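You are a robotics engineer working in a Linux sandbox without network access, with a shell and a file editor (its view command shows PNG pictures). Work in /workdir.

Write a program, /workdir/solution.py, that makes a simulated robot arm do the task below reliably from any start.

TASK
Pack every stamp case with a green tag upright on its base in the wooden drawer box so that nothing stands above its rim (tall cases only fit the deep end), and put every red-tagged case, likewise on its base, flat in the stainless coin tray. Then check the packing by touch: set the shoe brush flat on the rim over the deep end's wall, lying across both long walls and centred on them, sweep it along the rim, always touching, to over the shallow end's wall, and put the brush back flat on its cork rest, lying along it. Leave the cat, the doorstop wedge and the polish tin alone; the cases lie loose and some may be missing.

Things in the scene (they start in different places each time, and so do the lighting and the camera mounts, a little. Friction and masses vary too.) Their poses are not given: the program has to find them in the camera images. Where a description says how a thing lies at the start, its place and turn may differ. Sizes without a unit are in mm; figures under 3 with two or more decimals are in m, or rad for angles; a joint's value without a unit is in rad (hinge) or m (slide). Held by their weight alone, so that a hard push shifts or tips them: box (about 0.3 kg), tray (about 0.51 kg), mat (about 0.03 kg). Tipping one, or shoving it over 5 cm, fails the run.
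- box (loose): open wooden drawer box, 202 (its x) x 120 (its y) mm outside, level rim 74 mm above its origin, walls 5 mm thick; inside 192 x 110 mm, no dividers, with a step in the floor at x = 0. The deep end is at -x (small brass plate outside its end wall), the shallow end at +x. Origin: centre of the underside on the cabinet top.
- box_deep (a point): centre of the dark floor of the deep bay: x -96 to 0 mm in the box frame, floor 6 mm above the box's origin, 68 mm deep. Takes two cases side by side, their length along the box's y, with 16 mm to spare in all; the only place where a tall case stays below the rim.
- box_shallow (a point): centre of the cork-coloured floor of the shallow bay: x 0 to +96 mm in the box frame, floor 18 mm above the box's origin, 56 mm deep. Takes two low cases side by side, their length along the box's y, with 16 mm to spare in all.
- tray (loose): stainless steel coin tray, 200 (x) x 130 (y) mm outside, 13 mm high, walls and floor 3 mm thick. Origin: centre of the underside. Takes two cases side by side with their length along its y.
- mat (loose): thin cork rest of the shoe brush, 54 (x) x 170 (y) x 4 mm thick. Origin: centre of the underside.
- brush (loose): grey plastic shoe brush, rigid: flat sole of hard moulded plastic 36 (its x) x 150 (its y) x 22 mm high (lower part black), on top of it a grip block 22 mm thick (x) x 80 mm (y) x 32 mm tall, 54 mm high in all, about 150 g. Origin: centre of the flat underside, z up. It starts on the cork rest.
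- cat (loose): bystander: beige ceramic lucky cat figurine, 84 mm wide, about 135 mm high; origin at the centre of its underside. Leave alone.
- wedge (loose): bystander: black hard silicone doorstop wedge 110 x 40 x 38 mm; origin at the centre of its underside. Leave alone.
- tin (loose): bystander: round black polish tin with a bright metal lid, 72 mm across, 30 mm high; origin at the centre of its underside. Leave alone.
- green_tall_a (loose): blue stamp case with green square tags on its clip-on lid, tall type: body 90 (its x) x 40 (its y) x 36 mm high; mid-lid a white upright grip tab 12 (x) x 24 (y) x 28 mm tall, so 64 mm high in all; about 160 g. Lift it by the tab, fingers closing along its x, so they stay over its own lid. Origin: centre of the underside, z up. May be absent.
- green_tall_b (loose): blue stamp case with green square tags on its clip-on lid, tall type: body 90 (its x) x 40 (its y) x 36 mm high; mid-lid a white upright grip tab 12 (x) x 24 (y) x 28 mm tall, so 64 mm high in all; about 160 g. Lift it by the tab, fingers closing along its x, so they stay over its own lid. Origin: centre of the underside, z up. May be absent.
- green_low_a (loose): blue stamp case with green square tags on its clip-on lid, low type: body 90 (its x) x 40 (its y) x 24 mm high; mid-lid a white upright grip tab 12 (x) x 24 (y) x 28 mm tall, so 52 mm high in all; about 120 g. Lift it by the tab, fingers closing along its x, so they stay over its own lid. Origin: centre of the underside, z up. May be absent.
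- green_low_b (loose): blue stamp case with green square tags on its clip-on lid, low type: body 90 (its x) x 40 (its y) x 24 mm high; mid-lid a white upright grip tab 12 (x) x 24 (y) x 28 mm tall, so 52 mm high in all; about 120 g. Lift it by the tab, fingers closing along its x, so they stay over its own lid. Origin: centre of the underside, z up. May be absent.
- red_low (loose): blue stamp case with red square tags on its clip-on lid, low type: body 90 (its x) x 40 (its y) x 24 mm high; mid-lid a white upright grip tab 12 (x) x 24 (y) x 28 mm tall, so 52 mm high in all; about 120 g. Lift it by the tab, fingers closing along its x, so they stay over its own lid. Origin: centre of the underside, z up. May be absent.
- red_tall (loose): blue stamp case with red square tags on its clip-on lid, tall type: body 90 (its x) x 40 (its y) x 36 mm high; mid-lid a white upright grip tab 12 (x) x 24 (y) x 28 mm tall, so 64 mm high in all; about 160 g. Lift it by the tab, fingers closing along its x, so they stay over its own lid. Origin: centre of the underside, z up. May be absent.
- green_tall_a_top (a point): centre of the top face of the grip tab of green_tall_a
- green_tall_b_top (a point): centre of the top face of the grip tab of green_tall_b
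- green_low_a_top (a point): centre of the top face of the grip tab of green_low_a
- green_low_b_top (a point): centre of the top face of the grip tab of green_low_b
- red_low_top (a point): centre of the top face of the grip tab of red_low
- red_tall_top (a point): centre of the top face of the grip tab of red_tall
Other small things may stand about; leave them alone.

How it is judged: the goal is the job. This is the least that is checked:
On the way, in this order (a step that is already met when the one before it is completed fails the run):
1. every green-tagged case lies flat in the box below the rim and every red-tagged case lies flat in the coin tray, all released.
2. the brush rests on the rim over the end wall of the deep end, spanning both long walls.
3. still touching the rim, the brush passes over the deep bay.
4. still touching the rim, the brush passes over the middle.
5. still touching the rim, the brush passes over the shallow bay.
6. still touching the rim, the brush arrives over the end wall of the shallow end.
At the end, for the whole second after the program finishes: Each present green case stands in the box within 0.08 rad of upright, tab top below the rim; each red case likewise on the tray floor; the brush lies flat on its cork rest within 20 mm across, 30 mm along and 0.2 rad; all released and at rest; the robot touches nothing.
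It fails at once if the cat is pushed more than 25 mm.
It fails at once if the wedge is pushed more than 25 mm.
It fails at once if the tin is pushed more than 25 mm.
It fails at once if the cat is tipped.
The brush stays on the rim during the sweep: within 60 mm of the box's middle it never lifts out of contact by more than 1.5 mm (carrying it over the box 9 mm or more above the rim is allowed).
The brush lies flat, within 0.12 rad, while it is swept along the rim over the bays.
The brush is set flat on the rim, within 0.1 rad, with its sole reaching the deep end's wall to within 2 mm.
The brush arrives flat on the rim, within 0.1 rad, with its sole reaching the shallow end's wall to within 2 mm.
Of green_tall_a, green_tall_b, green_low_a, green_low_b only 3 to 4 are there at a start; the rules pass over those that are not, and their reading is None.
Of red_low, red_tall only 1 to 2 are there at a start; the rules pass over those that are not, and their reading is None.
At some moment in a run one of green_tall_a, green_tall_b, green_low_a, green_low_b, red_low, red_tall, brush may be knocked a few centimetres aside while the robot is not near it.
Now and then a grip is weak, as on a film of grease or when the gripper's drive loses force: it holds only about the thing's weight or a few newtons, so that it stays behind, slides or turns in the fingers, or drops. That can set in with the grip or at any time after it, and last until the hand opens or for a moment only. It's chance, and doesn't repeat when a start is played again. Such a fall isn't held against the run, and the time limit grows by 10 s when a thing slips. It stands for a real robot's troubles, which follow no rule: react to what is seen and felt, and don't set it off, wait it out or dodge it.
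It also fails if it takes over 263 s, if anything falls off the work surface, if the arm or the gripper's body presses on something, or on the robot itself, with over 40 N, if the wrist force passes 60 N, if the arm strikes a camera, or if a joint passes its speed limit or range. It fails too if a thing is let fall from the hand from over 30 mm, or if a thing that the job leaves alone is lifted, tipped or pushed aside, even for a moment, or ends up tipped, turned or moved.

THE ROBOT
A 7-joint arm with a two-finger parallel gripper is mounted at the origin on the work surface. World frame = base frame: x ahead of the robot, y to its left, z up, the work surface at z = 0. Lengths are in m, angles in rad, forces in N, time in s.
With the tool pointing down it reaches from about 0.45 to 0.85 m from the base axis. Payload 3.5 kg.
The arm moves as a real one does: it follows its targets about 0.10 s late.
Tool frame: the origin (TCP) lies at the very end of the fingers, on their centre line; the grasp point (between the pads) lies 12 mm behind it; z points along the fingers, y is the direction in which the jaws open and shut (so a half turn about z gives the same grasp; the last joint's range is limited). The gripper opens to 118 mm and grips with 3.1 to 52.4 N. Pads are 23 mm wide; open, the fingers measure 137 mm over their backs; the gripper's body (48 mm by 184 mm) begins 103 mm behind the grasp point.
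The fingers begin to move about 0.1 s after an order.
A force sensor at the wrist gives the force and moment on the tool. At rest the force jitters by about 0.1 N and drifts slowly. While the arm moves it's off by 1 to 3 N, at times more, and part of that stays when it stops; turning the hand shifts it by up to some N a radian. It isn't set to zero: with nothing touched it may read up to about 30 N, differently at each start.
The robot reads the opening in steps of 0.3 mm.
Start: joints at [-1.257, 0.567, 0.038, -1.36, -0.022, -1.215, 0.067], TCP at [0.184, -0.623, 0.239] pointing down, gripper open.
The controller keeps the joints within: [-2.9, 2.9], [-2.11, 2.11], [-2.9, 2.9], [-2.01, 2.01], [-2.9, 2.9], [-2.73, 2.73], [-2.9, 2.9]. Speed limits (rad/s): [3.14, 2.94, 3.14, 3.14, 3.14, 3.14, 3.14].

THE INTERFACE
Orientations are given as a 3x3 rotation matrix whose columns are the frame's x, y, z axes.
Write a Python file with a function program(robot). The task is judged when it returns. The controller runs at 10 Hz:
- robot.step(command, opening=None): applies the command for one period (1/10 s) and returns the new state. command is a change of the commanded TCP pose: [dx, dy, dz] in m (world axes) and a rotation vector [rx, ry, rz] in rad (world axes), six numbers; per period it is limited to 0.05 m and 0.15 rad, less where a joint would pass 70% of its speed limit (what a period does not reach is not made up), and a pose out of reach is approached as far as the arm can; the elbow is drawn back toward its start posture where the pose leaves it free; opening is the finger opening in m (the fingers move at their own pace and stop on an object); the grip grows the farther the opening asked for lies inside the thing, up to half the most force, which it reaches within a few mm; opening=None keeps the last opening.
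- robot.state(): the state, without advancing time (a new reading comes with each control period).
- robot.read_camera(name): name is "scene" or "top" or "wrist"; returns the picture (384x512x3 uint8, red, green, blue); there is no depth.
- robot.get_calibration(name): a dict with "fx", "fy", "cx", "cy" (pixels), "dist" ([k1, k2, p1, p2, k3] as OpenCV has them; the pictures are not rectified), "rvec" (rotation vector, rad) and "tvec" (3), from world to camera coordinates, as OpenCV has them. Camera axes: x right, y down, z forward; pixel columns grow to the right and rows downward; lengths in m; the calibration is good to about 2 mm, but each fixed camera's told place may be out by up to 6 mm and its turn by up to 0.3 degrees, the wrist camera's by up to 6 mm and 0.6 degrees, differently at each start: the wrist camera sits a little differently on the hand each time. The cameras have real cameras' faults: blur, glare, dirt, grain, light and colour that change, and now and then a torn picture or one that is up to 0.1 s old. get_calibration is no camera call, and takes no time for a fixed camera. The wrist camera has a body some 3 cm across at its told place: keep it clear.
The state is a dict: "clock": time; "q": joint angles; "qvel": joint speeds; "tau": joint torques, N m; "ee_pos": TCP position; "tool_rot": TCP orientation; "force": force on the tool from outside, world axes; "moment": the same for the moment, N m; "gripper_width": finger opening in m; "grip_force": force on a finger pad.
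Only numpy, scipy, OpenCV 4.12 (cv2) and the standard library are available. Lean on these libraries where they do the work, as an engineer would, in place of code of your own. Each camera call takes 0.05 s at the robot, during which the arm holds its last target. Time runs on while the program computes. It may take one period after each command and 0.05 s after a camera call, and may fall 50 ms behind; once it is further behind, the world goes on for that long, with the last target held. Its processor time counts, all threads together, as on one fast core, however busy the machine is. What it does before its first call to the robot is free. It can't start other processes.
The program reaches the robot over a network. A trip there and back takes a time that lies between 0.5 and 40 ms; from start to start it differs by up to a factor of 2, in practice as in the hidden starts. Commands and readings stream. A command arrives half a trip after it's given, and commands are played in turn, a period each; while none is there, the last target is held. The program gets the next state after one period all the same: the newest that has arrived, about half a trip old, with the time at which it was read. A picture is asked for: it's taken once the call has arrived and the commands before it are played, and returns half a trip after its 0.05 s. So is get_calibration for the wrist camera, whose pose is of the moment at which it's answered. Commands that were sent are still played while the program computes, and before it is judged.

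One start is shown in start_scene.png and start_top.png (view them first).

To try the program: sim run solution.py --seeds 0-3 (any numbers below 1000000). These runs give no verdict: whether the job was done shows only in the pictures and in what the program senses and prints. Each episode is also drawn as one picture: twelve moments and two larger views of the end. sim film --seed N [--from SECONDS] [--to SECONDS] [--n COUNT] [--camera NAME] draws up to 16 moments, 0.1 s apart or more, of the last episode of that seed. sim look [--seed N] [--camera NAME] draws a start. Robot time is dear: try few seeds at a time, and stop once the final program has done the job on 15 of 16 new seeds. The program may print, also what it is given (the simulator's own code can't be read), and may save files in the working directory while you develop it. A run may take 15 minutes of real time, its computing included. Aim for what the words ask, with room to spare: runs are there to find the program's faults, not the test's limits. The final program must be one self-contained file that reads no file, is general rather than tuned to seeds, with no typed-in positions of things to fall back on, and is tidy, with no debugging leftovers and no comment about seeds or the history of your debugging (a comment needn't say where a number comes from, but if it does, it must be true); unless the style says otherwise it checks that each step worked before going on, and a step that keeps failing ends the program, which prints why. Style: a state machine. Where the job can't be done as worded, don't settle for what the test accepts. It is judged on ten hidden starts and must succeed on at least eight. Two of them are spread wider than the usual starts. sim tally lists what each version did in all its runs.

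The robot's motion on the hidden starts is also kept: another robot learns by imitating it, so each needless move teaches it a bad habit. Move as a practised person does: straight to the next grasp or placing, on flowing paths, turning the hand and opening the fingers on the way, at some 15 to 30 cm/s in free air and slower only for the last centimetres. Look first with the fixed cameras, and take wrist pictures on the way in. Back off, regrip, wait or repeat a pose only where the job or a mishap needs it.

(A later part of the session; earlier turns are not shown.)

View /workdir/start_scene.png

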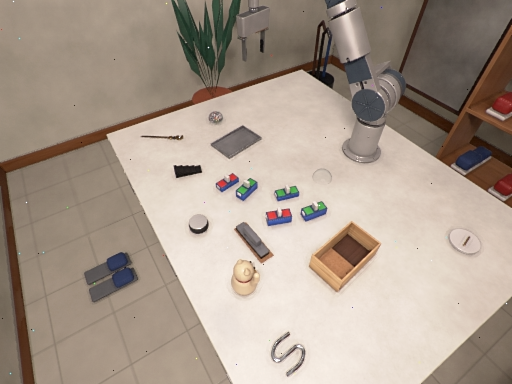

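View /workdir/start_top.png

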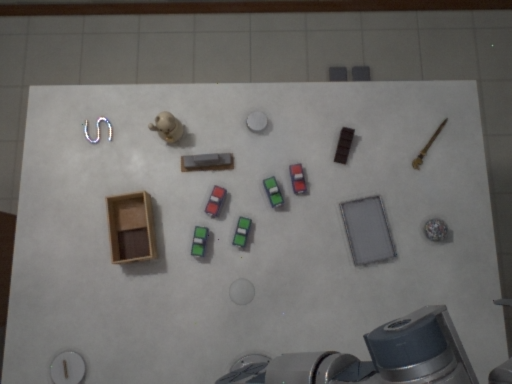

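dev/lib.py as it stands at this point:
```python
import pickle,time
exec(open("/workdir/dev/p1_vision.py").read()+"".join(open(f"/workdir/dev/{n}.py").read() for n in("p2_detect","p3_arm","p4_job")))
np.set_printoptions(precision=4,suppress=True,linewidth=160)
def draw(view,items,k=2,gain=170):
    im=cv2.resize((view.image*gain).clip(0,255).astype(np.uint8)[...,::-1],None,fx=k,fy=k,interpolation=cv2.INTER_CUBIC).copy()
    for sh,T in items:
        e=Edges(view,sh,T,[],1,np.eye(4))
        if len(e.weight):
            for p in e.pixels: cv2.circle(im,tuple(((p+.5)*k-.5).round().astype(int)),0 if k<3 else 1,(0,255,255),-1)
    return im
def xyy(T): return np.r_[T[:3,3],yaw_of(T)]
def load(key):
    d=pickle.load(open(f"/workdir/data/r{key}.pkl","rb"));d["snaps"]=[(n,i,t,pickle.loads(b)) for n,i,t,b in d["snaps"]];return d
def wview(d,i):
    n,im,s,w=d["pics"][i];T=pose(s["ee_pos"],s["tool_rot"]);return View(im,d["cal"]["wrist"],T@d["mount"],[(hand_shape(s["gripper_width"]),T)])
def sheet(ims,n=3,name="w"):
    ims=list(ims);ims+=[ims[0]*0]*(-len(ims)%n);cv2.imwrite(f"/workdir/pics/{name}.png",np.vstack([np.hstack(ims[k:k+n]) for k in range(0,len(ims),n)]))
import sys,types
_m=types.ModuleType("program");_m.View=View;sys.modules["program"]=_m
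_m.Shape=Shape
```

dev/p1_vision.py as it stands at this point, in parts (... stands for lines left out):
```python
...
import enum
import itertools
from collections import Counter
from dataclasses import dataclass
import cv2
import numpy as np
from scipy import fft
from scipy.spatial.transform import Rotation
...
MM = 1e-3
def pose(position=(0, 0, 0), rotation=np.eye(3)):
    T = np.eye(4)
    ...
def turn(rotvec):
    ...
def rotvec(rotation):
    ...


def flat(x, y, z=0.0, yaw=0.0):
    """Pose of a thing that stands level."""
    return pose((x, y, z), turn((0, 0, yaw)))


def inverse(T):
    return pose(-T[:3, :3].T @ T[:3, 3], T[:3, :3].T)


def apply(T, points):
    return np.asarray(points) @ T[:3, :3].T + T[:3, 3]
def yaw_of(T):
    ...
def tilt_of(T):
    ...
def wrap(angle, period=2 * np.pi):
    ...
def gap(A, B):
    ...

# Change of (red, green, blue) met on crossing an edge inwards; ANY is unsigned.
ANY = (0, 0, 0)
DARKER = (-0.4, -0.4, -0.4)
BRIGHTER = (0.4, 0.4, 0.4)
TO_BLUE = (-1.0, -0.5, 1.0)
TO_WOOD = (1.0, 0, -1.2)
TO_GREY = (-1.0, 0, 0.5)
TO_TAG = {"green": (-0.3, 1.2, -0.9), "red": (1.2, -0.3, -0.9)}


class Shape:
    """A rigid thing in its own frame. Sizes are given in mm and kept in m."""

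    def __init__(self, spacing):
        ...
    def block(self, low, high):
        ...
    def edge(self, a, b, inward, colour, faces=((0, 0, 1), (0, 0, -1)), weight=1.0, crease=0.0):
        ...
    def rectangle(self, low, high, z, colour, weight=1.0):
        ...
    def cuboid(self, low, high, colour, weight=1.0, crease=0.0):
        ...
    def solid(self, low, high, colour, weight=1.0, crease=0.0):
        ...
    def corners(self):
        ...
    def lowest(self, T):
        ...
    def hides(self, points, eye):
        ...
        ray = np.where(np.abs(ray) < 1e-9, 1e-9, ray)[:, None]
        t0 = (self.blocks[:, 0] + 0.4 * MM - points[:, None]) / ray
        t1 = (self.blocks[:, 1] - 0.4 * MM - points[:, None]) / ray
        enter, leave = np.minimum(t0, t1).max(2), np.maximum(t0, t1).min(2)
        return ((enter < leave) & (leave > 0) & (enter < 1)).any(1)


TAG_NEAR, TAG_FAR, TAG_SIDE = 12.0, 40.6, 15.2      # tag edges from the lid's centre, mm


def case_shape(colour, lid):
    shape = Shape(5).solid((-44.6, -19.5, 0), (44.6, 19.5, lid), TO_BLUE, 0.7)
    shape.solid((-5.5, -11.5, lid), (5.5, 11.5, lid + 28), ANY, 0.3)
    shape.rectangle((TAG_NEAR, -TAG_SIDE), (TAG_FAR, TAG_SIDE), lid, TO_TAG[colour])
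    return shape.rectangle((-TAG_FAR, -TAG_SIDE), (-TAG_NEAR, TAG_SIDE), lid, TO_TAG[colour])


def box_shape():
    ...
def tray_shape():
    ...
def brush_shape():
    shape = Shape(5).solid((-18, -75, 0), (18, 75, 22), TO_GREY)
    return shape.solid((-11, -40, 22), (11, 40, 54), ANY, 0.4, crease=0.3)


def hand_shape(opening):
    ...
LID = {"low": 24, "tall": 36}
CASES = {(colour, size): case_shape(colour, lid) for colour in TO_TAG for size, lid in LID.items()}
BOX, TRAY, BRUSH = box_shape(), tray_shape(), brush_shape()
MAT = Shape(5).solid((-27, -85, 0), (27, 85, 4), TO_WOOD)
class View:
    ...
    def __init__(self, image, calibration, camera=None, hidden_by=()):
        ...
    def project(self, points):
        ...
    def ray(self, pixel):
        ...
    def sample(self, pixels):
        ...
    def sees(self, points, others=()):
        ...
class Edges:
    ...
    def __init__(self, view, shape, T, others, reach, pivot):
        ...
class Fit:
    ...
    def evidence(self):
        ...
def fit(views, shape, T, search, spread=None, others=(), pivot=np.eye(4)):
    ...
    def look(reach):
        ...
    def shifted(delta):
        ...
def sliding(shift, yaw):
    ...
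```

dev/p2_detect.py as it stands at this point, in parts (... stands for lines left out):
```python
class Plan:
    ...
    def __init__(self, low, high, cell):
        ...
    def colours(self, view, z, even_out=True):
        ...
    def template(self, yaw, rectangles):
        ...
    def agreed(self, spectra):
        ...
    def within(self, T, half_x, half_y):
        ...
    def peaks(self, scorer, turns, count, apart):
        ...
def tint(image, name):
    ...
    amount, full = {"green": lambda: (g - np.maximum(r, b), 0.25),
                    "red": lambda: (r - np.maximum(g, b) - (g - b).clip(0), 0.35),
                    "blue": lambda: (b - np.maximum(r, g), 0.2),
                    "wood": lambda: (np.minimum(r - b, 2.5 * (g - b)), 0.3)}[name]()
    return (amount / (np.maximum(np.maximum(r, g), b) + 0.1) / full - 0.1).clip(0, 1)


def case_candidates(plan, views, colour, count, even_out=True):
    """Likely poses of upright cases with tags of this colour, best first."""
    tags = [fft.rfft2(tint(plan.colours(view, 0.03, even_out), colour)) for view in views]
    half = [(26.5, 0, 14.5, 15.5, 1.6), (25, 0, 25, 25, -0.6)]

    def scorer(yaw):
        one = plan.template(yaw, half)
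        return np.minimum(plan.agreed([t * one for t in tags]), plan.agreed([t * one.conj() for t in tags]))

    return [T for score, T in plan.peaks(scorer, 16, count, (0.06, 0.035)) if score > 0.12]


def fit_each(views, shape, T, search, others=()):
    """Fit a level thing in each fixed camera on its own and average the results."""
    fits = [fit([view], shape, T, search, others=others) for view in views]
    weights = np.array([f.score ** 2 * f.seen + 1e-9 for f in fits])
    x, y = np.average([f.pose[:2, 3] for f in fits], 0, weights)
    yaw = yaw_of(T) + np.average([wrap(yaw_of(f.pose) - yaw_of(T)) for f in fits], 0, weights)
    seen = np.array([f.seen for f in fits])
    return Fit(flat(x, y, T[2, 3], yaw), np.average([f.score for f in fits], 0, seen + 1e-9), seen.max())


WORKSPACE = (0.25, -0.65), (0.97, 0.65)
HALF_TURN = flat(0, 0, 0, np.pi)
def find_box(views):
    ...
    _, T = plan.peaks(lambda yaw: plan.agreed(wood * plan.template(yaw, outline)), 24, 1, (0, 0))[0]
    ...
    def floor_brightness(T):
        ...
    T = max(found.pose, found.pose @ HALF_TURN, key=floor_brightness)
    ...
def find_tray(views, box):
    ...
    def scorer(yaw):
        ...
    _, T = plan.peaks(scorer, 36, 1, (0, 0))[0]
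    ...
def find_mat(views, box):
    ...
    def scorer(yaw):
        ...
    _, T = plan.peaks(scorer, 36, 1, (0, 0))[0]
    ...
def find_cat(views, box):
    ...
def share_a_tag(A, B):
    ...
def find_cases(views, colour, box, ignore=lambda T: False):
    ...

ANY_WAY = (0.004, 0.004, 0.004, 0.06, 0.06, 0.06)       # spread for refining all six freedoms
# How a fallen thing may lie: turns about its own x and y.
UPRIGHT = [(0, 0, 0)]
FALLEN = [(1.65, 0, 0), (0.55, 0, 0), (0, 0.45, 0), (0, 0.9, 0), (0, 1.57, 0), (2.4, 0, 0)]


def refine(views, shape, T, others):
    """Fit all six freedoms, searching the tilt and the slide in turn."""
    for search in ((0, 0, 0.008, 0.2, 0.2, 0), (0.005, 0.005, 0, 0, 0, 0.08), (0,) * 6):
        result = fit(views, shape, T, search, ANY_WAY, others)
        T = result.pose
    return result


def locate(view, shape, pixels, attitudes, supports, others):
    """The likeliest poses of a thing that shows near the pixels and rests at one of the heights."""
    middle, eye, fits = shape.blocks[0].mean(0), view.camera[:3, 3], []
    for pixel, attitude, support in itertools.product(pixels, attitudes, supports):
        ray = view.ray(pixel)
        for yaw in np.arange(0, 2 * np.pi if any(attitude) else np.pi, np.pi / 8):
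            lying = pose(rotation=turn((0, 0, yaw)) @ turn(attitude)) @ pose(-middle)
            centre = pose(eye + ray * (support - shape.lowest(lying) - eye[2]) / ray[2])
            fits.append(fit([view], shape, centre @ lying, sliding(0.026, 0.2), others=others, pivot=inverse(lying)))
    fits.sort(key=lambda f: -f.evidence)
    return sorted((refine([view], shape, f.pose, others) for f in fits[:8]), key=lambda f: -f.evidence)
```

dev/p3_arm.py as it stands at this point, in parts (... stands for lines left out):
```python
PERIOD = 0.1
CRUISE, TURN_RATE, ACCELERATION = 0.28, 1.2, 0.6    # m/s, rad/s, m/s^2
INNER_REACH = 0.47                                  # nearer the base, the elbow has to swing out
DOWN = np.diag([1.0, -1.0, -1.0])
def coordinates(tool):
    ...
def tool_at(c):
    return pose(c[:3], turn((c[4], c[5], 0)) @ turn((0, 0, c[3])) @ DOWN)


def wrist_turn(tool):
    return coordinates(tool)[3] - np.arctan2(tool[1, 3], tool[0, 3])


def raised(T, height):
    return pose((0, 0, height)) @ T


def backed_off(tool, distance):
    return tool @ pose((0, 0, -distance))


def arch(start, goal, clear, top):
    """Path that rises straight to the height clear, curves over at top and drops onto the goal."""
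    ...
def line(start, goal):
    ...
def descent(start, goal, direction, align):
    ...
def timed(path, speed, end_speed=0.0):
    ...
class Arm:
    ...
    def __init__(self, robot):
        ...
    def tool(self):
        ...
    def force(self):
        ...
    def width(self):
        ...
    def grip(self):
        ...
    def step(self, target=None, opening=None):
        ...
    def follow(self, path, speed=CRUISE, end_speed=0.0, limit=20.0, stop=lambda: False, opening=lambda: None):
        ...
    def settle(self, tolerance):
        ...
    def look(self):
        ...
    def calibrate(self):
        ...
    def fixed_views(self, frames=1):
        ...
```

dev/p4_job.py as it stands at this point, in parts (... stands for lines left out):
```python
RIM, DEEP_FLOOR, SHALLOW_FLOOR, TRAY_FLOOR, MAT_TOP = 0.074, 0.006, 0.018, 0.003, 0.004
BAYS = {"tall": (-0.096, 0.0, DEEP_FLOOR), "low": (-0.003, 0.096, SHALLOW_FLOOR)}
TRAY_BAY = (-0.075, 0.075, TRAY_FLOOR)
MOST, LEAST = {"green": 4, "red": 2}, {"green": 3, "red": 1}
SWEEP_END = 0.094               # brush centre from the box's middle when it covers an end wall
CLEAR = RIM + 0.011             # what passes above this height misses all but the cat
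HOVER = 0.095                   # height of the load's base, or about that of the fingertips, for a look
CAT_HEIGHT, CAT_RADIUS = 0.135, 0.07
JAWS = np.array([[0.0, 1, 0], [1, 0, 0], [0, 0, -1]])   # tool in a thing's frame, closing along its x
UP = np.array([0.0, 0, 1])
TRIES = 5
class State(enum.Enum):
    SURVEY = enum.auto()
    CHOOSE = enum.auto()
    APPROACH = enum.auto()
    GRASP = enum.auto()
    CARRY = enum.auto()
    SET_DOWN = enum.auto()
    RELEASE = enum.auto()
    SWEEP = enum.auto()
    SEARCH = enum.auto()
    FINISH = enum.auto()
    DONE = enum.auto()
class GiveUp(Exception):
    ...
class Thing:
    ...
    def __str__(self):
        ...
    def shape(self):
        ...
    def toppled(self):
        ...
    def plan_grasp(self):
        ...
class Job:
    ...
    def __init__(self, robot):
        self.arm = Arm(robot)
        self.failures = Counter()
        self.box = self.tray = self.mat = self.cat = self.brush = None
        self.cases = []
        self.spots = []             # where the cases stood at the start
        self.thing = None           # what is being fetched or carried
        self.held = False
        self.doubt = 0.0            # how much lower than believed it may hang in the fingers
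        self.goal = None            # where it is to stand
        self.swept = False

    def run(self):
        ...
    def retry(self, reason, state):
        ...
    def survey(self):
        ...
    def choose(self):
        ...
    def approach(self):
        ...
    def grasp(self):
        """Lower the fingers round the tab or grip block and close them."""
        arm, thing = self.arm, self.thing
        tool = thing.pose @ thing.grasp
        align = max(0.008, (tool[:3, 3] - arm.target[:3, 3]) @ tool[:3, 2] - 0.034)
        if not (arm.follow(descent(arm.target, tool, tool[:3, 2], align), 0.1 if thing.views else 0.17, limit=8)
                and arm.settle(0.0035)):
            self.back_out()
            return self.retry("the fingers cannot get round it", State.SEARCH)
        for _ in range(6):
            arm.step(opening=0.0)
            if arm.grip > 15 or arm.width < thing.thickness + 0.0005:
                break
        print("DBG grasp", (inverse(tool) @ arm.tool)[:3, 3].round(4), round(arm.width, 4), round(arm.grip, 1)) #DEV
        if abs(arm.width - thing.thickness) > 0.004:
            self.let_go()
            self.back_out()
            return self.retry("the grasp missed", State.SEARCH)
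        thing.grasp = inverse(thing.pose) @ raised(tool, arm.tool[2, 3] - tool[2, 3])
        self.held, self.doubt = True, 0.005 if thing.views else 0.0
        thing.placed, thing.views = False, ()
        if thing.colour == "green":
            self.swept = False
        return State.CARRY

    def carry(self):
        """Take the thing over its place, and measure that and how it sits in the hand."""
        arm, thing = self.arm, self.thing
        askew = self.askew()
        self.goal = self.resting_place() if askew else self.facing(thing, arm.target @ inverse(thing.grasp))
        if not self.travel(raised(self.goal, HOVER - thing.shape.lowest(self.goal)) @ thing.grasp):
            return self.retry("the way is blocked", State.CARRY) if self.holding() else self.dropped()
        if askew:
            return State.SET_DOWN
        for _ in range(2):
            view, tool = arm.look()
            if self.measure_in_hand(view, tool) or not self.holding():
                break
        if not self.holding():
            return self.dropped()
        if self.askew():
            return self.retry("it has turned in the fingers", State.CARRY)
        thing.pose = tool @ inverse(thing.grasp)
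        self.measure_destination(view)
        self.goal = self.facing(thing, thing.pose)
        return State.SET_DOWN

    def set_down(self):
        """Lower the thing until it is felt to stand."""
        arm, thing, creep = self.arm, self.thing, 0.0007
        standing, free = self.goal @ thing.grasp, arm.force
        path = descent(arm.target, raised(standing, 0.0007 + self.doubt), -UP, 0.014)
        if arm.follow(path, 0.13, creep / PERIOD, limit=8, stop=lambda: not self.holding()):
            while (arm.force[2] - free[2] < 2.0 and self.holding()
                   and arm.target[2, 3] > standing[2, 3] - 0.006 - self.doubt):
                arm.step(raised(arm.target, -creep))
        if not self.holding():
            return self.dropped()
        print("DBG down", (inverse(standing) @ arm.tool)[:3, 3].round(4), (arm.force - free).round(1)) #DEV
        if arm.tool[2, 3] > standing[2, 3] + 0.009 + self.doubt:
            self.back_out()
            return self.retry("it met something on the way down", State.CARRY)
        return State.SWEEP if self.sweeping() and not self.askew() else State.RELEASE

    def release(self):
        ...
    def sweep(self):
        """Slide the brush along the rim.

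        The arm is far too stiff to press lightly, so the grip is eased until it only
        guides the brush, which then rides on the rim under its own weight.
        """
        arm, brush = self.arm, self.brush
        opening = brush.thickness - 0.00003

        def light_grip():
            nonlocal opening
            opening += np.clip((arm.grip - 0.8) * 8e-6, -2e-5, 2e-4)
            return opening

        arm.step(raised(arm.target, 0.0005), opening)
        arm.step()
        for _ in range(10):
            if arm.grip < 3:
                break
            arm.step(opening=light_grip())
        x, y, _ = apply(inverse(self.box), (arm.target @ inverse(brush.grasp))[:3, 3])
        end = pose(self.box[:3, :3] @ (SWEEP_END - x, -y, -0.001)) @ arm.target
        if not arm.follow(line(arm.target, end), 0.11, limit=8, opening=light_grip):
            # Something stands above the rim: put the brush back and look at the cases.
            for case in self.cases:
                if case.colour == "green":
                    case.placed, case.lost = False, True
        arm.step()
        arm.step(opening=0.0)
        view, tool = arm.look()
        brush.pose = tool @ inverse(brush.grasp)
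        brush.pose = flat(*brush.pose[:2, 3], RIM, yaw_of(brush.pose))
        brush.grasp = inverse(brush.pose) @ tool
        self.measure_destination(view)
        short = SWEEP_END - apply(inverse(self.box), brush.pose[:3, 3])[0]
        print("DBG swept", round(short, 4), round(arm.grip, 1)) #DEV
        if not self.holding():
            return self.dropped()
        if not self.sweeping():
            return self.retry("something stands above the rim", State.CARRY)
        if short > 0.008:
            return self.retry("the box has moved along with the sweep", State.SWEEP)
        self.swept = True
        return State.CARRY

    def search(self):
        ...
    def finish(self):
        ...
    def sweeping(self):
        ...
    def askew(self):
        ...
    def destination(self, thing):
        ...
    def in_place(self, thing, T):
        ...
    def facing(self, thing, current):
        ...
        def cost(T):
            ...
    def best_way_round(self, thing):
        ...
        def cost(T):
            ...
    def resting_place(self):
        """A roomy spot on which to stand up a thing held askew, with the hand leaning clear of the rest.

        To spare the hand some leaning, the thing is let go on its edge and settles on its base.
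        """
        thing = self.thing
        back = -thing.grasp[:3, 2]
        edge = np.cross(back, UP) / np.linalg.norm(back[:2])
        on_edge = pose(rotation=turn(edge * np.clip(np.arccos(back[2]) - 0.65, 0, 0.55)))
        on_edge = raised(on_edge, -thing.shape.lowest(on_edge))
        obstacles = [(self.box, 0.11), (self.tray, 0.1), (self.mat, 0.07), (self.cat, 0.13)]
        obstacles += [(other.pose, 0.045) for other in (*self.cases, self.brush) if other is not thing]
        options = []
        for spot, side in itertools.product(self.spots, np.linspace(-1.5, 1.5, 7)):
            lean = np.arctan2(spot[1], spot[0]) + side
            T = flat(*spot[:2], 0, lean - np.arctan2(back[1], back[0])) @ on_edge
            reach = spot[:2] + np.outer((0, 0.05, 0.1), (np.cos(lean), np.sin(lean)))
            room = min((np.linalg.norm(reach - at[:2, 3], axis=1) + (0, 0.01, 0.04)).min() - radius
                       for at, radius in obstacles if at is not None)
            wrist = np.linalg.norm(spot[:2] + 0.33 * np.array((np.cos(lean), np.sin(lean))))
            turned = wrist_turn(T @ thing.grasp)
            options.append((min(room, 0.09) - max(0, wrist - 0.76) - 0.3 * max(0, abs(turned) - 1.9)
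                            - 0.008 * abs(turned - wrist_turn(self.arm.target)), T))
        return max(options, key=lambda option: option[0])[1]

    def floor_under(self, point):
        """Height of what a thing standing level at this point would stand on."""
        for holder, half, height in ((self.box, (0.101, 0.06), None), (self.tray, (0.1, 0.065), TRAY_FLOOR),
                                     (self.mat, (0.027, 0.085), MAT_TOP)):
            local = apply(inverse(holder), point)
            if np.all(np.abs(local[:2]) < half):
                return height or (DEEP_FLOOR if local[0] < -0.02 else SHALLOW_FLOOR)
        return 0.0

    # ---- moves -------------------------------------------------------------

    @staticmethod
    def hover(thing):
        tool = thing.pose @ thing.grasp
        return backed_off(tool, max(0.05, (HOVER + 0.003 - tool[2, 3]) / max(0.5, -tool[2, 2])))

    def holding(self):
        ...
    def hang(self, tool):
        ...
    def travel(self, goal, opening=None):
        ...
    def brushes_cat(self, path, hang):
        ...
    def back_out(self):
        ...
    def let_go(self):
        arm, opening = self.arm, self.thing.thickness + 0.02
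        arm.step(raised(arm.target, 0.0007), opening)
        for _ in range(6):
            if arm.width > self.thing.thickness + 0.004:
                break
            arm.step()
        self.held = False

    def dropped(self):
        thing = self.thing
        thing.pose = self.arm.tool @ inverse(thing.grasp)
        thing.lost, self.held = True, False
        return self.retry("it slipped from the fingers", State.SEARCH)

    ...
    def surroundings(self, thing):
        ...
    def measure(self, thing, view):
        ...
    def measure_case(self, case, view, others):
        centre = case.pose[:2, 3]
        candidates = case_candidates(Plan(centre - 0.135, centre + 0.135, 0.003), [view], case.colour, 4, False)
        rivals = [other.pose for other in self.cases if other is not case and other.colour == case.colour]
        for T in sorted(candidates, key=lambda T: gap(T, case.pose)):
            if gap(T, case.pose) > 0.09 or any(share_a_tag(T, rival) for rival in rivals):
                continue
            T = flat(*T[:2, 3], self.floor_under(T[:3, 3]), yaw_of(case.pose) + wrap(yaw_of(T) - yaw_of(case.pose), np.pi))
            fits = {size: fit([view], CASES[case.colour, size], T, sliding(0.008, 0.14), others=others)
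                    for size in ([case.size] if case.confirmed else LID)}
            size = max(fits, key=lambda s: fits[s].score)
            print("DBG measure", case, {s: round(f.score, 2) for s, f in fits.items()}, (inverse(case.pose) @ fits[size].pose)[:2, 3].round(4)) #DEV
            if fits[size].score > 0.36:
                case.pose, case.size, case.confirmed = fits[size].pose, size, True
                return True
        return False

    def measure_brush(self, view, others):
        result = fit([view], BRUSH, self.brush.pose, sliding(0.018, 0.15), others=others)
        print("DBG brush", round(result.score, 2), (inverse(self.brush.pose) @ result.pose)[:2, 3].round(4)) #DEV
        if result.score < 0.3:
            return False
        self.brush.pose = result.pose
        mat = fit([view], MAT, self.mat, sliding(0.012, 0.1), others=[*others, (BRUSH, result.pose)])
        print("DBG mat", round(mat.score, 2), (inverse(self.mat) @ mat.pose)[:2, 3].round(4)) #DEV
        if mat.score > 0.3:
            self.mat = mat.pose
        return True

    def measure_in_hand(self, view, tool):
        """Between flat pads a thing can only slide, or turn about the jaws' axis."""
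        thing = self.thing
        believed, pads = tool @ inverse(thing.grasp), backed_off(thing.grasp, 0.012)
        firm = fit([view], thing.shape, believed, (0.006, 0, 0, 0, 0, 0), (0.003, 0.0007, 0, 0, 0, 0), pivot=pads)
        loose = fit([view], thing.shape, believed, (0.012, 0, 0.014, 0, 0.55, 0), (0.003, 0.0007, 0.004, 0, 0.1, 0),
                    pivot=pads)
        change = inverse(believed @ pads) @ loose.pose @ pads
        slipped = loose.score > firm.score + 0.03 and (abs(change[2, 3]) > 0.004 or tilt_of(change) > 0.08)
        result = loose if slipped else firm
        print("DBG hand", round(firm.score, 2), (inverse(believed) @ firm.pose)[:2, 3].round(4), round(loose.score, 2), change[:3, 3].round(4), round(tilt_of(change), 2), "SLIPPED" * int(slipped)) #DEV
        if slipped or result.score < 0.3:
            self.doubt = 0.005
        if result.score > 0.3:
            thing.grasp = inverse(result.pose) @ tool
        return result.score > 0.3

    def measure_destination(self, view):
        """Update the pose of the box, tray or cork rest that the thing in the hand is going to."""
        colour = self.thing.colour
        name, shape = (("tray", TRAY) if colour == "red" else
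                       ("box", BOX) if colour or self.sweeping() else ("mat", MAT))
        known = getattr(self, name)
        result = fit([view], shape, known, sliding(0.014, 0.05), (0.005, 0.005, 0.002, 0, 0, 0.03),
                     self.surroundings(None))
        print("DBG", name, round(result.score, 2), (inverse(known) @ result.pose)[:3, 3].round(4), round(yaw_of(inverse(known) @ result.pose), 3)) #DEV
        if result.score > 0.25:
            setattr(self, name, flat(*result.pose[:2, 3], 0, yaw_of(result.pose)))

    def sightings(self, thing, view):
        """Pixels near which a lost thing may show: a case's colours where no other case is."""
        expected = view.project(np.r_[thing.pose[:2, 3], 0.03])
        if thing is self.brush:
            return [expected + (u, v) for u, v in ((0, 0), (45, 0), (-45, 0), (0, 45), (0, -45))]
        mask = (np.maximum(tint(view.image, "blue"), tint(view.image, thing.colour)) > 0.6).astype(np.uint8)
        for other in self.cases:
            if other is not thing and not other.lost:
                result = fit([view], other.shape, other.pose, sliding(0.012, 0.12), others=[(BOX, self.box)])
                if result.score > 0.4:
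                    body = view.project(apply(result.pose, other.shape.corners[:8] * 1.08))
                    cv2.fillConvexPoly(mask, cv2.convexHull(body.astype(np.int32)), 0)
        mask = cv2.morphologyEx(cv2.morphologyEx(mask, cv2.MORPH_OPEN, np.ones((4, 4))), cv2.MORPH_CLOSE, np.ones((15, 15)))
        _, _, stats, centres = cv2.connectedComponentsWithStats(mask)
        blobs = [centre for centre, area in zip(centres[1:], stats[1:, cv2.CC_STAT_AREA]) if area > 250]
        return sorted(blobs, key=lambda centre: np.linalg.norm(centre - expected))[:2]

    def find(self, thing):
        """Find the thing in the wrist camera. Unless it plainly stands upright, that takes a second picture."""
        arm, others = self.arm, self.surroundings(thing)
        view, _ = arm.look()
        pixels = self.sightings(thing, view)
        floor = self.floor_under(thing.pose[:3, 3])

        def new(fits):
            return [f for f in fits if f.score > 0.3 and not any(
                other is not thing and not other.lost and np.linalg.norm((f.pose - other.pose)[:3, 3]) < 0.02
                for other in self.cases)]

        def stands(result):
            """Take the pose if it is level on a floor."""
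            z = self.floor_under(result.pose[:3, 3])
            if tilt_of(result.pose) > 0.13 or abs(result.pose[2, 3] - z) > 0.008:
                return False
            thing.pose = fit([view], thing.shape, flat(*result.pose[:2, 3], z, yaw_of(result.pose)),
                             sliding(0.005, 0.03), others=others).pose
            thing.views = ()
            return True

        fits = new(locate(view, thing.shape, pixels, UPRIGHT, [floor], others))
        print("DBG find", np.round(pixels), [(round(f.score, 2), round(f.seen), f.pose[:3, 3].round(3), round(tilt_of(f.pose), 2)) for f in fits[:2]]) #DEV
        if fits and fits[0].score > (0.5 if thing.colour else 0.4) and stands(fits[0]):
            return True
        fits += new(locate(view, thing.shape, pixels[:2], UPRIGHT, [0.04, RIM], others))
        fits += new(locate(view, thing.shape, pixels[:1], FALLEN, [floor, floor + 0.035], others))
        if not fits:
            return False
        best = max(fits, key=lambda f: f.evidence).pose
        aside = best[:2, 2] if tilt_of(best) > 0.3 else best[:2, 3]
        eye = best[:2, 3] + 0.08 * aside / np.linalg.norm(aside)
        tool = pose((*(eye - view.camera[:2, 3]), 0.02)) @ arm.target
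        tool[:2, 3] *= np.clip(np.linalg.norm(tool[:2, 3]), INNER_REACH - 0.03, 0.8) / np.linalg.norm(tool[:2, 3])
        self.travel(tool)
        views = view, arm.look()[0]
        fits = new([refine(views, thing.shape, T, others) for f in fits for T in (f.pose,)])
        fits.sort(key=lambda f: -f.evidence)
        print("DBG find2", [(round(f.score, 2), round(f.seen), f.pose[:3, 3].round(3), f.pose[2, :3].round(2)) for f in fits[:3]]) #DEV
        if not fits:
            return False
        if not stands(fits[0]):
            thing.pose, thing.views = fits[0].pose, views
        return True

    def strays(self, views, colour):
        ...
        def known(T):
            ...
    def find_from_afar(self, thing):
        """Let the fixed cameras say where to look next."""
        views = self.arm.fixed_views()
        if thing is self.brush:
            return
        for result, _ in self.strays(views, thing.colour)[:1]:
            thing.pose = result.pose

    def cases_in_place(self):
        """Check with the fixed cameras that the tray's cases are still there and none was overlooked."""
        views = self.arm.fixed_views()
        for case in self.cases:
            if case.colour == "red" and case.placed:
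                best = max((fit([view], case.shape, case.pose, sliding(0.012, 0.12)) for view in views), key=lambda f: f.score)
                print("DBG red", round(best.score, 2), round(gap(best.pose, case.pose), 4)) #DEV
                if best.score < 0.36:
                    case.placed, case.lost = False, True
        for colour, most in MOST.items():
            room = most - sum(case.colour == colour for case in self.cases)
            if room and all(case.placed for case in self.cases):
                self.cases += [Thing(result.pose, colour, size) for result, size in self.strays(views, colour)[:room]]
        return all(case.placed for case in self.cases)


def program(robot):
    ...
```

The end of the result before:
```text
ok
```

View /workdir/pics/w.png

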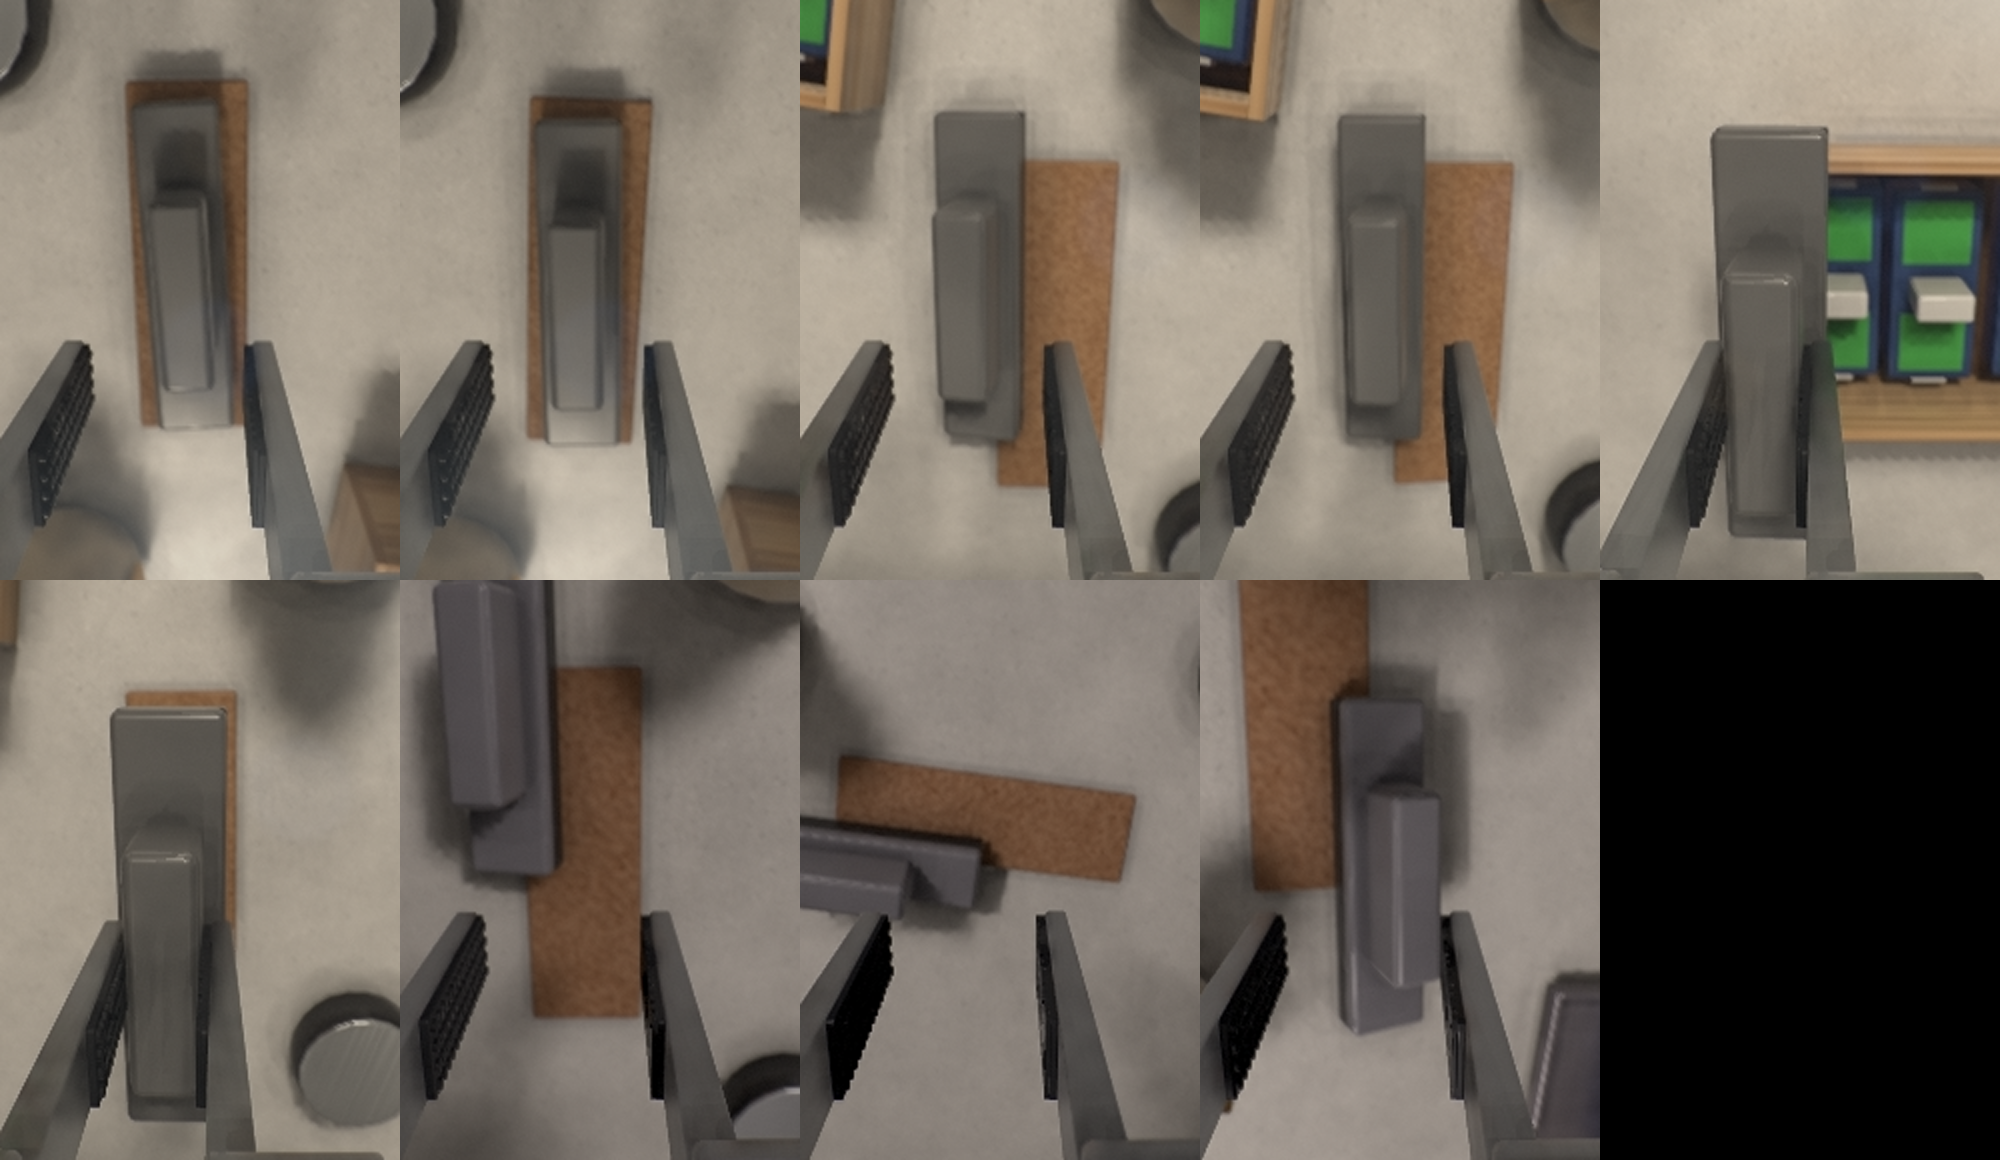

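```bash
cd /workdir/dev; python3 - <<'E'
s=open("p1_vision.py").read()
s=s.replace("12.0, 40.6, 15.2","12.0, 40.3, 15.1").replace("(-44.6, -19.5, 0), (44.6, 19.5, lid)","(-44.4, -19.4, 0), (44.4, 19.4, lid)")
s=s.replace("TO_GREY = (-1.0, 0, 0.5)","TO_GREY = (-2.4, 0, 1.2)")
s=s.replace("shape.solid((-11, -40, 22), (11, 40, 54), ANY, 0.4, crease=0.3)","shape.solid((-11, -40, 22), (11, 40, 54), ANY, 0.3, crease=0.15)")
s=s.replace("solid((-18, -75, 0), (18, 75, 22), TO_GREY)","solid((-17.5, -74.5, 0), (17.5, 74.5, 21.5), TO_GREY)").replace("(-11, -40, 22), (11","(-11, -40, 21), (11")
open("p1_vision.py","w").write(s)

s=open("p2_detect.py").read()
s=s.replace('''def case_candidates(''','''def greyness(image):
    """How clearly each pixel is colourless and darker than the surface, 0 to 1."""
    high, low = image.max(2), image.min(2)
    return ((0.95 - high) / 0.2).clip(0, 1) * (3 - 12 * (high - low) / (high + 0.15)).clip(0, 1)


def brush_candidates(plan, views, z, count):
    """Likely places and turns of the brush, best first."""
    spectra = []
    for view in views:
        grey = greyness(plan.colours(view, z + 0.025, even_out=False))
        hidden = ~view.sees(np.c_[plan.xy.reshape(-1, 2), np.full(grey.size, z + 0.025)])
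        grey[hidden.reshape(grey.shape)] = 0.2
        spectra.append(fft.rfft2(grey))
    body = [(0, 0, 18, 75, 1.5), (0, 0, 34, 92, -0.5)]
    peaks = plan.peaks(lambda yaw: plan.agreed(np.array(spectra) * plan.template(yaw, body)), 20, count, (0.02, 0.04))
    return [raised(T, z) for score, T in peaks if score > 0.2]


def case_candidates(''')
s=s.replace('''def refine(views''','''def vetted(result, views, shape, others):
    """The fit, marked down as far as the brush's faces, grey among grey, are not grey."""
    if shape is not BRUSH:
        return result
    spots = np.array([(x, y, z) for x, z in ((-18, 11), (18, 11), (-14, 22), (14, 22), (0, 54), (-11, 40), (11, 40), (0, 0))
                      for y in np.linspace(-68, 68, 12) if z < 30 or abs(y) < 35])
    spots, grey = apply(result.pose, spots * MM), [0.0]
    for view in views:
        pixels = view.project(spots)[view.sees(spots, [(BRUSH, result.pose), *others])]
        grey.extend(greyness(view.sample(pixels[None]))[0] if len(pixels) else ())
    return Fit(result.pose, result.score * min(1.0, np.mean(grey) / 0.7), result.seen)


def refine(views''')
s=s.replace("        T = result.pose\n    return result\n","        T = result.pose\n    return vetted(result, views, shape, others)\n")
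s=s.replace("            fits.append(fit([view], shape, centre @ lying, sliding(0.026, 0.2), others=others, pivot=inverse(lying)))\n","            result = fit([view], shape, centre @ lying, sliding(0.026, 0.2), others=others, pivot=inverse(lying))\n            fits.append(vetted(result, [view], shape, others))\n")
open("p2_detect.py","w").write(s)

s=open("p3_arm.py").read()
t='''def raised(T, height):
    return pose((0, 0, height)) @ T


'''
s=s.replace(t,"");open("p3_arm.py","w").write(s)
s=open("p1_vision.py").read().replace("def inverse(T)",t+"def inverse(T)");open("p1_vision.py","w").write(s)

s=open("p4_job.py").read()
a=s.index("    def measure_brush(");b=s.index("    def measure_in_hand(")
s=s[:a]+'''    def measure_brush(self, view, others):
        """A knocked brush may lean on the edge of its rest; closing the fingers sets it level."""
        brush, sole = self.brush, pose((0, 0, 0.022))
        centre, z = brush.pose[:2, 3], self.floor_under(brush, brush.pose)
        fits = []
        for T in (flat(*centre, z, yaw_of(brush.pose)),
                  *brush_candidates(Plan(centre - 0.2, centre + 0.2, 0.005), [view], z, 2)):
            T = fit([view], BRUSH, T, sliding(0.016, 0.12), others=others).pose
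            result = fit([view], BRUSH, T, (0, 0, 0, 0, 0.2, 0), (0.003, 0.003, 0, 0, 0.05, 0.03), others, sole)
            fits.append(vetted(result, [view], BRUSH, others))
        result = max(fits, key=lambda f: f.score)
        print("DBG brush", [(round(f.score, 2), round(gap(f.pose, brush.pose), 3)) for f in fits], round(tilt_of(result.pose), 2)) #DEV
        if result.score < 0.3:
            return False
        brush.pose = self.levelled(brush, result.pose @ sole)
        if not self.swept and gap(brush.pose, self.mat) < 0.1:
            mat = fit([view], MAT, self.mat, sliding(0.02, 0.12), others=[*others, (BRUSH, result.pose)])
            print("DBG mat", round(mat.score, 2), (inverse(self.mat) @ mat.pose)[:2, 3].round(4)) #DEV
            if mat.score > 0.3:
                self.mat = mat.pose
        return True

'''+s[b:]
a=s.index("    def floor_under(");b=s.index("    # ---- moves")
s=s[:a]+'''    def floor_under(self, thing, T):
        """Height of what the thing would stand on, level, at this place."""
        def over(holder, *half):
            return np.all(np.abs(apply(inverse(holder), T[:3, 3])[:2]) < half)

        if over(self.box, 0.105, 0.06):
            deep = apply(inverse(self.box), T[:3, 3])[0] < -0.02
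            return RIM if thing is self.brush else DEEP_FLOOR if deep else SHALLOW_FLOOR
        if over(self.tray, 0.1, 0.065):
            return TRAY_FLOOR
        reach = (0.045, 0.16) if thing is self.brush else (0.027, 0.085)
        return MAT_TOP if over(self.mat, *reach) else 0.0

    def levelled(self, thing, T):
        """The pose T stood on the floor below it, the same way round as the thing is believed to be."""
        yaw = yaw_of(thing.pose) + wrap(yaw_of(T) - yaw_of(thing.pose), np.pi)
        return flat(*T[:2, 3], self.floor_under(thing, T), yaw)

'''+s[b:]
s=s.replace('''            T = flat(*T[:2, 3], self.floor_under(T[:3, 3]), yaw_of(case.pose) + wrap(yaw_of(T) - yaw_of(case.pose), np.pi))
''','''            T = self.levelled(case, T)
''')
s=s.replace("floor = self.floor_under(thing.pose[:3, 3])","floor = self.floor_under(thing, thing.pose)")
s=s.replace('''            z = self.floor_under(result.pose[:3, 3])
            if tilt_of(result.pose) > 0.13 or abs(result.pose[2, 3] - z) > 0.008:
                return False
            thing.pose = fit([view], thing.shape, flat(*result.pose[:2, 3], z, yaw_of(result.pose)),
                             sliding(0.005, 0.03), others=others).pose
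''','''            level = self.levelled(thing, result.pose)
            if tilt_of(result.pose) > 0.13 or abs(result.pose[2, 3] - level[2, 3]) > 0.008:
                return False
            thing.pose = fit([view], thing.shape, level, sliding(0.005, 0.03), others=others).pose
''')
s=s.replace('''            return [expected + (u, v) for u, v in ((0, 0), (45, 0), (-45, 0), (0, 45), (0, -45))]
''','''            plan = Plan(thing.pose[:2, 3] - 0.22, thing.pose[:2, 3] + 0.22, 0.005)
            return [view.project(T[:3, 3] + 0.025 * UP) for T in brush_candidates(plan, [view], 0.0, 2)] + [expected]
''').replace('''"""Pixels near which a lost thing may show: a case's colours where no other case is."""''','''"""Pixels near which a lost thing may show; for a case, its colours where no other case is."""''')
s=s.replace("fits[0].score > (0.5 if thing.colour else 0.4)","fits[0].score > 0.48")
s=s.replace("for f in fits for T in (f.pose,)]","for f in fits]").replace("refine(views, thing.shape, T, others) for f in fits]","refine(views, thing.shape, f.pose, others) for f in fits]")
s=s.replace('''        views = self.arm.fixed_views()
        if thing is self.brush:
            return
        for result, _ in self.strays(views, thing.colour)[:1]:
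            thing.pose = result.pose
''','''        views = self.arm.fixed_views()
        if thing is self.brush:
            fits = [vetted(fit_each(views, BRUSH, T, sliding(0.015, 0.1)), views, BRUSH, ())
                    for T in brush_candidates(Plan(*WORKSPACE, 0.005), views, 0.0, 6)]
        else:
            fits = [result for result, _ in self.strays(views, thing.colour)]
        for result in sorted(fits, key=lambda f: -f.score)[:1]:
            if result.score > 0.38:
                thing.pose = result.pose
''')
# dropped
s=s.replace('''        thing = self.thing
        thing.pose = self.arm.tool @ inverse(thing.grasp)
        thing.lost, self.held = True, False
        return self.retry("it slipped from the fingers", State.SEARCH)
''','''        thing, self.held = self.thing, False
        if gap(self.arm.tool, self.origin) < 0.025 and tilt_of(self.origin) < 0.01:
            thing.pose = self.origin
            return self.retry("it stayed behind", State.APPROACH)
        thing.pose, thing.lost = self.arm.tool @ inverse(thing.grasp), True
        return self.retry("it fell from the fingers", State.SEARCH)
''')
s=s.replace("        self.held = False\n        self.doubt","        self.held = False\n        self.origin = None          # where it was lifted from\n        self.doubt")
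s=s.replace("        self.held, self.doubt = True, 0.005 if thing.views else 0.0\n","""        leaning = thing is self.brush and not self.in_rest(thing.pose)
        self.held, self.origin, self.doubt = True, thing.pose, 0.005 if thing.views or leaning else 0.0
""")
s=s.replace("not self.in_rest(thing.pose)","gap(thing.pose, self.mat) > 0.015")
s=s.replace("        brush.pose = flat(*brush.pose[:2, 3], RIM, yaw_of(brush.pose))\n","        brush.pose = self.origin = flat(*brush.pose[:2, 3], RIM, yaw_of(brush.pose))\n        self.doubt = 0.0\n")
a=s.index("        arm, thing, creep =");b=s.index("        if not self.holding():\n            return self.dropped()\n        print(\"DBG down")
s=s[:a]+'''        arm, thing, creep = self.arm, self.thing, 0.0008 if self.doubt else 0.0005
        standing, free = self.goal @ thing.grasp, arm.force
        lowest = standing[2, 3] - self.doubt - (0.003 if self.sweeping() else -0.0007)
        path = descent(arm.target, raised(standing, 0.0005 + self.doubt), -UP, 0.014)
        if arm.follow(path, 0.13, creep / PERIOD, limit=8, stop=lambda: not self.holding()):
            for _ in range(30):
                if arm.force[2] - free[2] > 2.0 or arm.tool[2, 3] < lowest or not self.holding():
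                    break
                arm.step(raised(arm.target, -creep))
'''+s[b:]
s=s.replace('"""Lower the thing until it is felt to stand."""','"""Lower the thing until it is felt to stand, or is within a hair of its floor."""')
s=s.replace('''        arm.step()
        for _ in range(10):
            if arm.grip < 3:
                break
            arm.step(opening=light_grip())
''','''        for period in range(12):
            if arm.grip < 3:
                break
            arm.step(opening=light_grip() if period > 1 else None)
''')
s=s.replace("known, sliding(0.014, 0.05)","known, sliding(0.018, 0.05)")
s=s.replace('''                best = max((fit([view], case.shape, case.pose, sliding(0.012, 0.12)) for view in views), key=lambda f: f.score)
                print("DBG red", round(best.score, 2), round(gap(best.pose, case.pose), 4)) #DEV
                if best.score < 0.36:
                    case.placed, case.lost = False, True
''','''                # Fitting the tray as well takes out each camera's own error.
                fits = [fit([view], case.shape, tray @ inverse(self.tray) @ case.pose, sliding(0.01, 0.1))
                        for view, tray in zip(views, trays)]
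                print("DBG red", [(round(f.score, 2), round(gap(f.pose, t @ inverse(self.tray) @ case.pose), 4)) for f, t in zip(fits, trays)]) #DEV
                if max(f.score for f in fits) < 0.36:
                    case.placed, case.lost = False, True
''')
s=s.replace('''        views = self.arm.fixed_views()
        for case in self.cases:
''','''        views = self.arm.fixed_views()
        contents = [(case.shape, case.pose) for case in self.cases if case.colour == "red"]
        trays = [fit([view], TRAY, self.tray, sliding(0.018, 0.03), others=contents).pose for view in views]
        for case in self.cases:
''')
open("p4_job.py","w").write(s)
E
cat >> lib.py <<'E'
class FakeArm:
    def __init__(s,T): s.target=s.tool=T
def job_at(d,i):
    sn=[x for x in d["snaps"] if x[1]<=i][-1][3];j=Job.__new__(Job)
    for k in "box tray mat cat swept".split(): setattr(j,k,sn[k])
    th=[Thing(**t) for t in sn["things"]];j.cases,j.brush=th[:-1],th[-1];j.thing=th[sn["i"]] if sn["i"] is not None else None
    s=d["pics"][i][2];j.arm=FakeArm(pose(s["ee_pos"],s["tool_rot"]));return j
np.set_printoptions(legacy="1.25")
E
cat > t6.py <<'E'
from lib import *
for key in sys.argv[1:]:
    d=load(key)
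    for i,p in enumerate(d["pics"]):
        if p[0]=="wrist" and p[3]=="APPROACH":
            j=job_at(d,i);v=wview(d,i);t=time.process_time();print(round(p[2]["clock"],1),end=" ");j.thing.confirmed=False
            j.thing.views=();j.measure(j.thing,v)
            if j.thing is j.brush: print("    ",xyy(j.brush.pose),round(time.process_time()-t,3))
E
OMP_NUM_THREADS=1 python3 t6.py 4178 3688
```

```text
4.2 DBG measure tall green case {'low': 0.52, 'tall': 0.61} [-0.0044 -0.0069]
12.2 DBG measure low green case {'low': 0.63, 'tall': 0.45} [-0.0053  0.0056]
19.2 DBG measure tall green case {'low': 0.5, 'tall': 0.59} [-0.0046 -0.0049]
26.8 DBG measure tall red case {'low': 0.54, 'tall': 0.69} [-0.0025  0.0081]
34.3 DBG measure low red case {'low': 0.68, 'tall': 0.49} [-0.005   0.0069]
41.7 DBG measure low green case {'low': 0.61, 'tall': 0.44} [-0.0063 -0.0032]
49.6 DBG brush [(0.4, 0.007), (0.38, 0.026), (0.18, 0.167)] 0.07
DBG mat 0.42 [-0.0014 -0.0049]
     [0.707  0.0824 0.004  0.048 ] 0.115
49.7 DBG brush [(0.41, 0.007), (0.4, 0.007), (0.17, 0.173)] 0.0
DBG mat 0.43 [-0.0019 -0.005 ]
     [0.7061 0.0822 0.004  0.0356] 0.135
54.5 DBG brush [(0.42, 0.001), (0.43, 0.02), (0.06, 0.143)] 0.08
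DBG mat 0.35 [-0.0021 -0.006 ]
     [0.7071 0.0624 0.004  0.0388] 0.115
54.5 DBG brush [(0.41, 0.001), (0.41, 0.001), (0.05, 0.14)] 0.06
DBG mat 0.49 [-0.0022 -0.0055]
     [0.7062 0.0821 0.004  0.0427] 0.122
69.7 DBG brush [(0.5, 0.005), (0.5, 0.005), (0.15, 0.02)] 0.02
DBG mat 0.51 [-0.0023 -0.0056]
     [ 0.6704  0.1156  0.004  -3.1299] 0.129
69.8 DBG brush [(0.5, 0.005), (0.5, 0.005), (0.19, 0.022)] 0.02
DBG mat 0.51 [-0.0018 -0.0055]
     [ 0.6709  0.1158  0.004  -3.1287] 0.099
78.3 DBG brush [(0.44, 0.004), (0.44, 0.004), (0.39, 0.137)] 0.25
DBG mat 0.52 [-0.0014 -0.0062]
     [ 0.6732  0.1149  0.004  -0.0044] 0.099
78.4 DBG brush [(0.44, 0.004), (0.44, 0.004), (0.39, 0.138)] 0.25
DBG mat 0.51 [-0.0017 -0.0051]
     [ 0.6727  0.116   0.004  -0.0068] 0.096
86.8 DBG brush [(0.51, 0.002), (0.51, 0.002), (0.41, 0.138)] 0.04
DBG mat 0.52 [-0.0014 -0.0061]
     [ 0.6714  0.115   0.004  -3.1279] 0.098
102.1 DBG brush [(0.52, 0.004), (0.52, 0.004), (0.34, 0.055)] 0.03
     [ 0.6311  0.2534  0.074  -0.1486] 0.099
102.2 DBG brush [(0.52, 0.003), (0.52, 0.003), (0.31, 0.053)] 0.03
     [ 0.6304  0.2549  0.074  -0.1476] 0.097
4.5 DBG measure low red case {'low': 0.65, 'tall': 0.51} [-0.0014  0.0012]
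12.2 DBG measure low green case {'low': 0.68, 'tall': 0.47} [-0.0013  0.0018]
20.0 DBG measure tall green case {'low': 0.55, 'tall': 0.66} [-0.      0.0024]
28.1 DBG measure low green case {'low': 0.7, 'tall': 0.49} [-0.0001  0.0012]
36.5 DBG brush [(0.03, 0.005), (0.45, 0.077), (0.31, 0.081)] 0.05
DBG mat 0.54 [ 0.0006 -0.    ]
     [0.6601 0.1649 0.004  0.0009] 0.095
36.6 DBG brush [(0.03, 0.02), (0.44, 0.078), (0.44, 0.078)] 0.06
DBG mat 0.53 [-0.      0.0006]
     [0.6595 0.1657 0.004  0.0002] 0.099
50.2 DBG brush [(0.42, 0.003), (0.42, 0.003), (0.07, 0.081)] 0.05
DBG mat 0.5 [-0.0001  0.0032]
     [0.6598 0.1671 0.004  0.0038] 0.095
50.3 DBG brush [(0.44, 0.004), (0.44, 0.004), (0.16, 0.104)] 0.05
DBG mat 0.51 [-0.0001  0.0034]
     [0.6597 0.1675 0.004  0.0041] 0.094
58.2 DBG brush [(0.51, 0.007), (0.51, 0.007), (0.08, 0.17)] 0.12
DBG mat 0.46 [-0.0005  0.0028]
     [ 0.6586  0.1666  0.004  -0.0224] 0.09
58.4 DBG brush [(0.53, 0.008), (0.53, 0.008), (0.07, 0.171)] 0.19
DBG mat 0.46 [-0.001   0.0028]
     [ 0.6578  0.1664  0.004  -0.0122] 0.09
66.8 DBG brush [(0.35, 0.005), (0.35, 0.005), (0.27, 0.021)] 0.06
DBG mat 0.51 [-0.0003  0.0018]
     [ 0.6574  0.1663  0.004  -3.1238] 0.092
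66.9 DBG brush [(0.34, 0.005), (0.34, 0.005), (0.27, 0.022)] 0.06
DBG mat 0.53 [-0.0001  0.0024]
     [ 0.6572  0.1667  0.004  -3.1184] 0.094
75.7 DBG brush [(0.36, 0.006), (0.36, 0.006), (0.28, 0.02)] 0.02
DBG mat 0.51 [-0.0001  0.0022]
     [ 0.6566  0.1661  0.004  -3.1104] 0.092
75.9 DBG brush [(0.35, 0.006), (0.35, 0.006), (0.28, 0.02)] 0.06
DBG mat 0.53 [0.0001 0.0025]
     [ 0.6572  0.1667  0.004  -3.1147] 0.103
```

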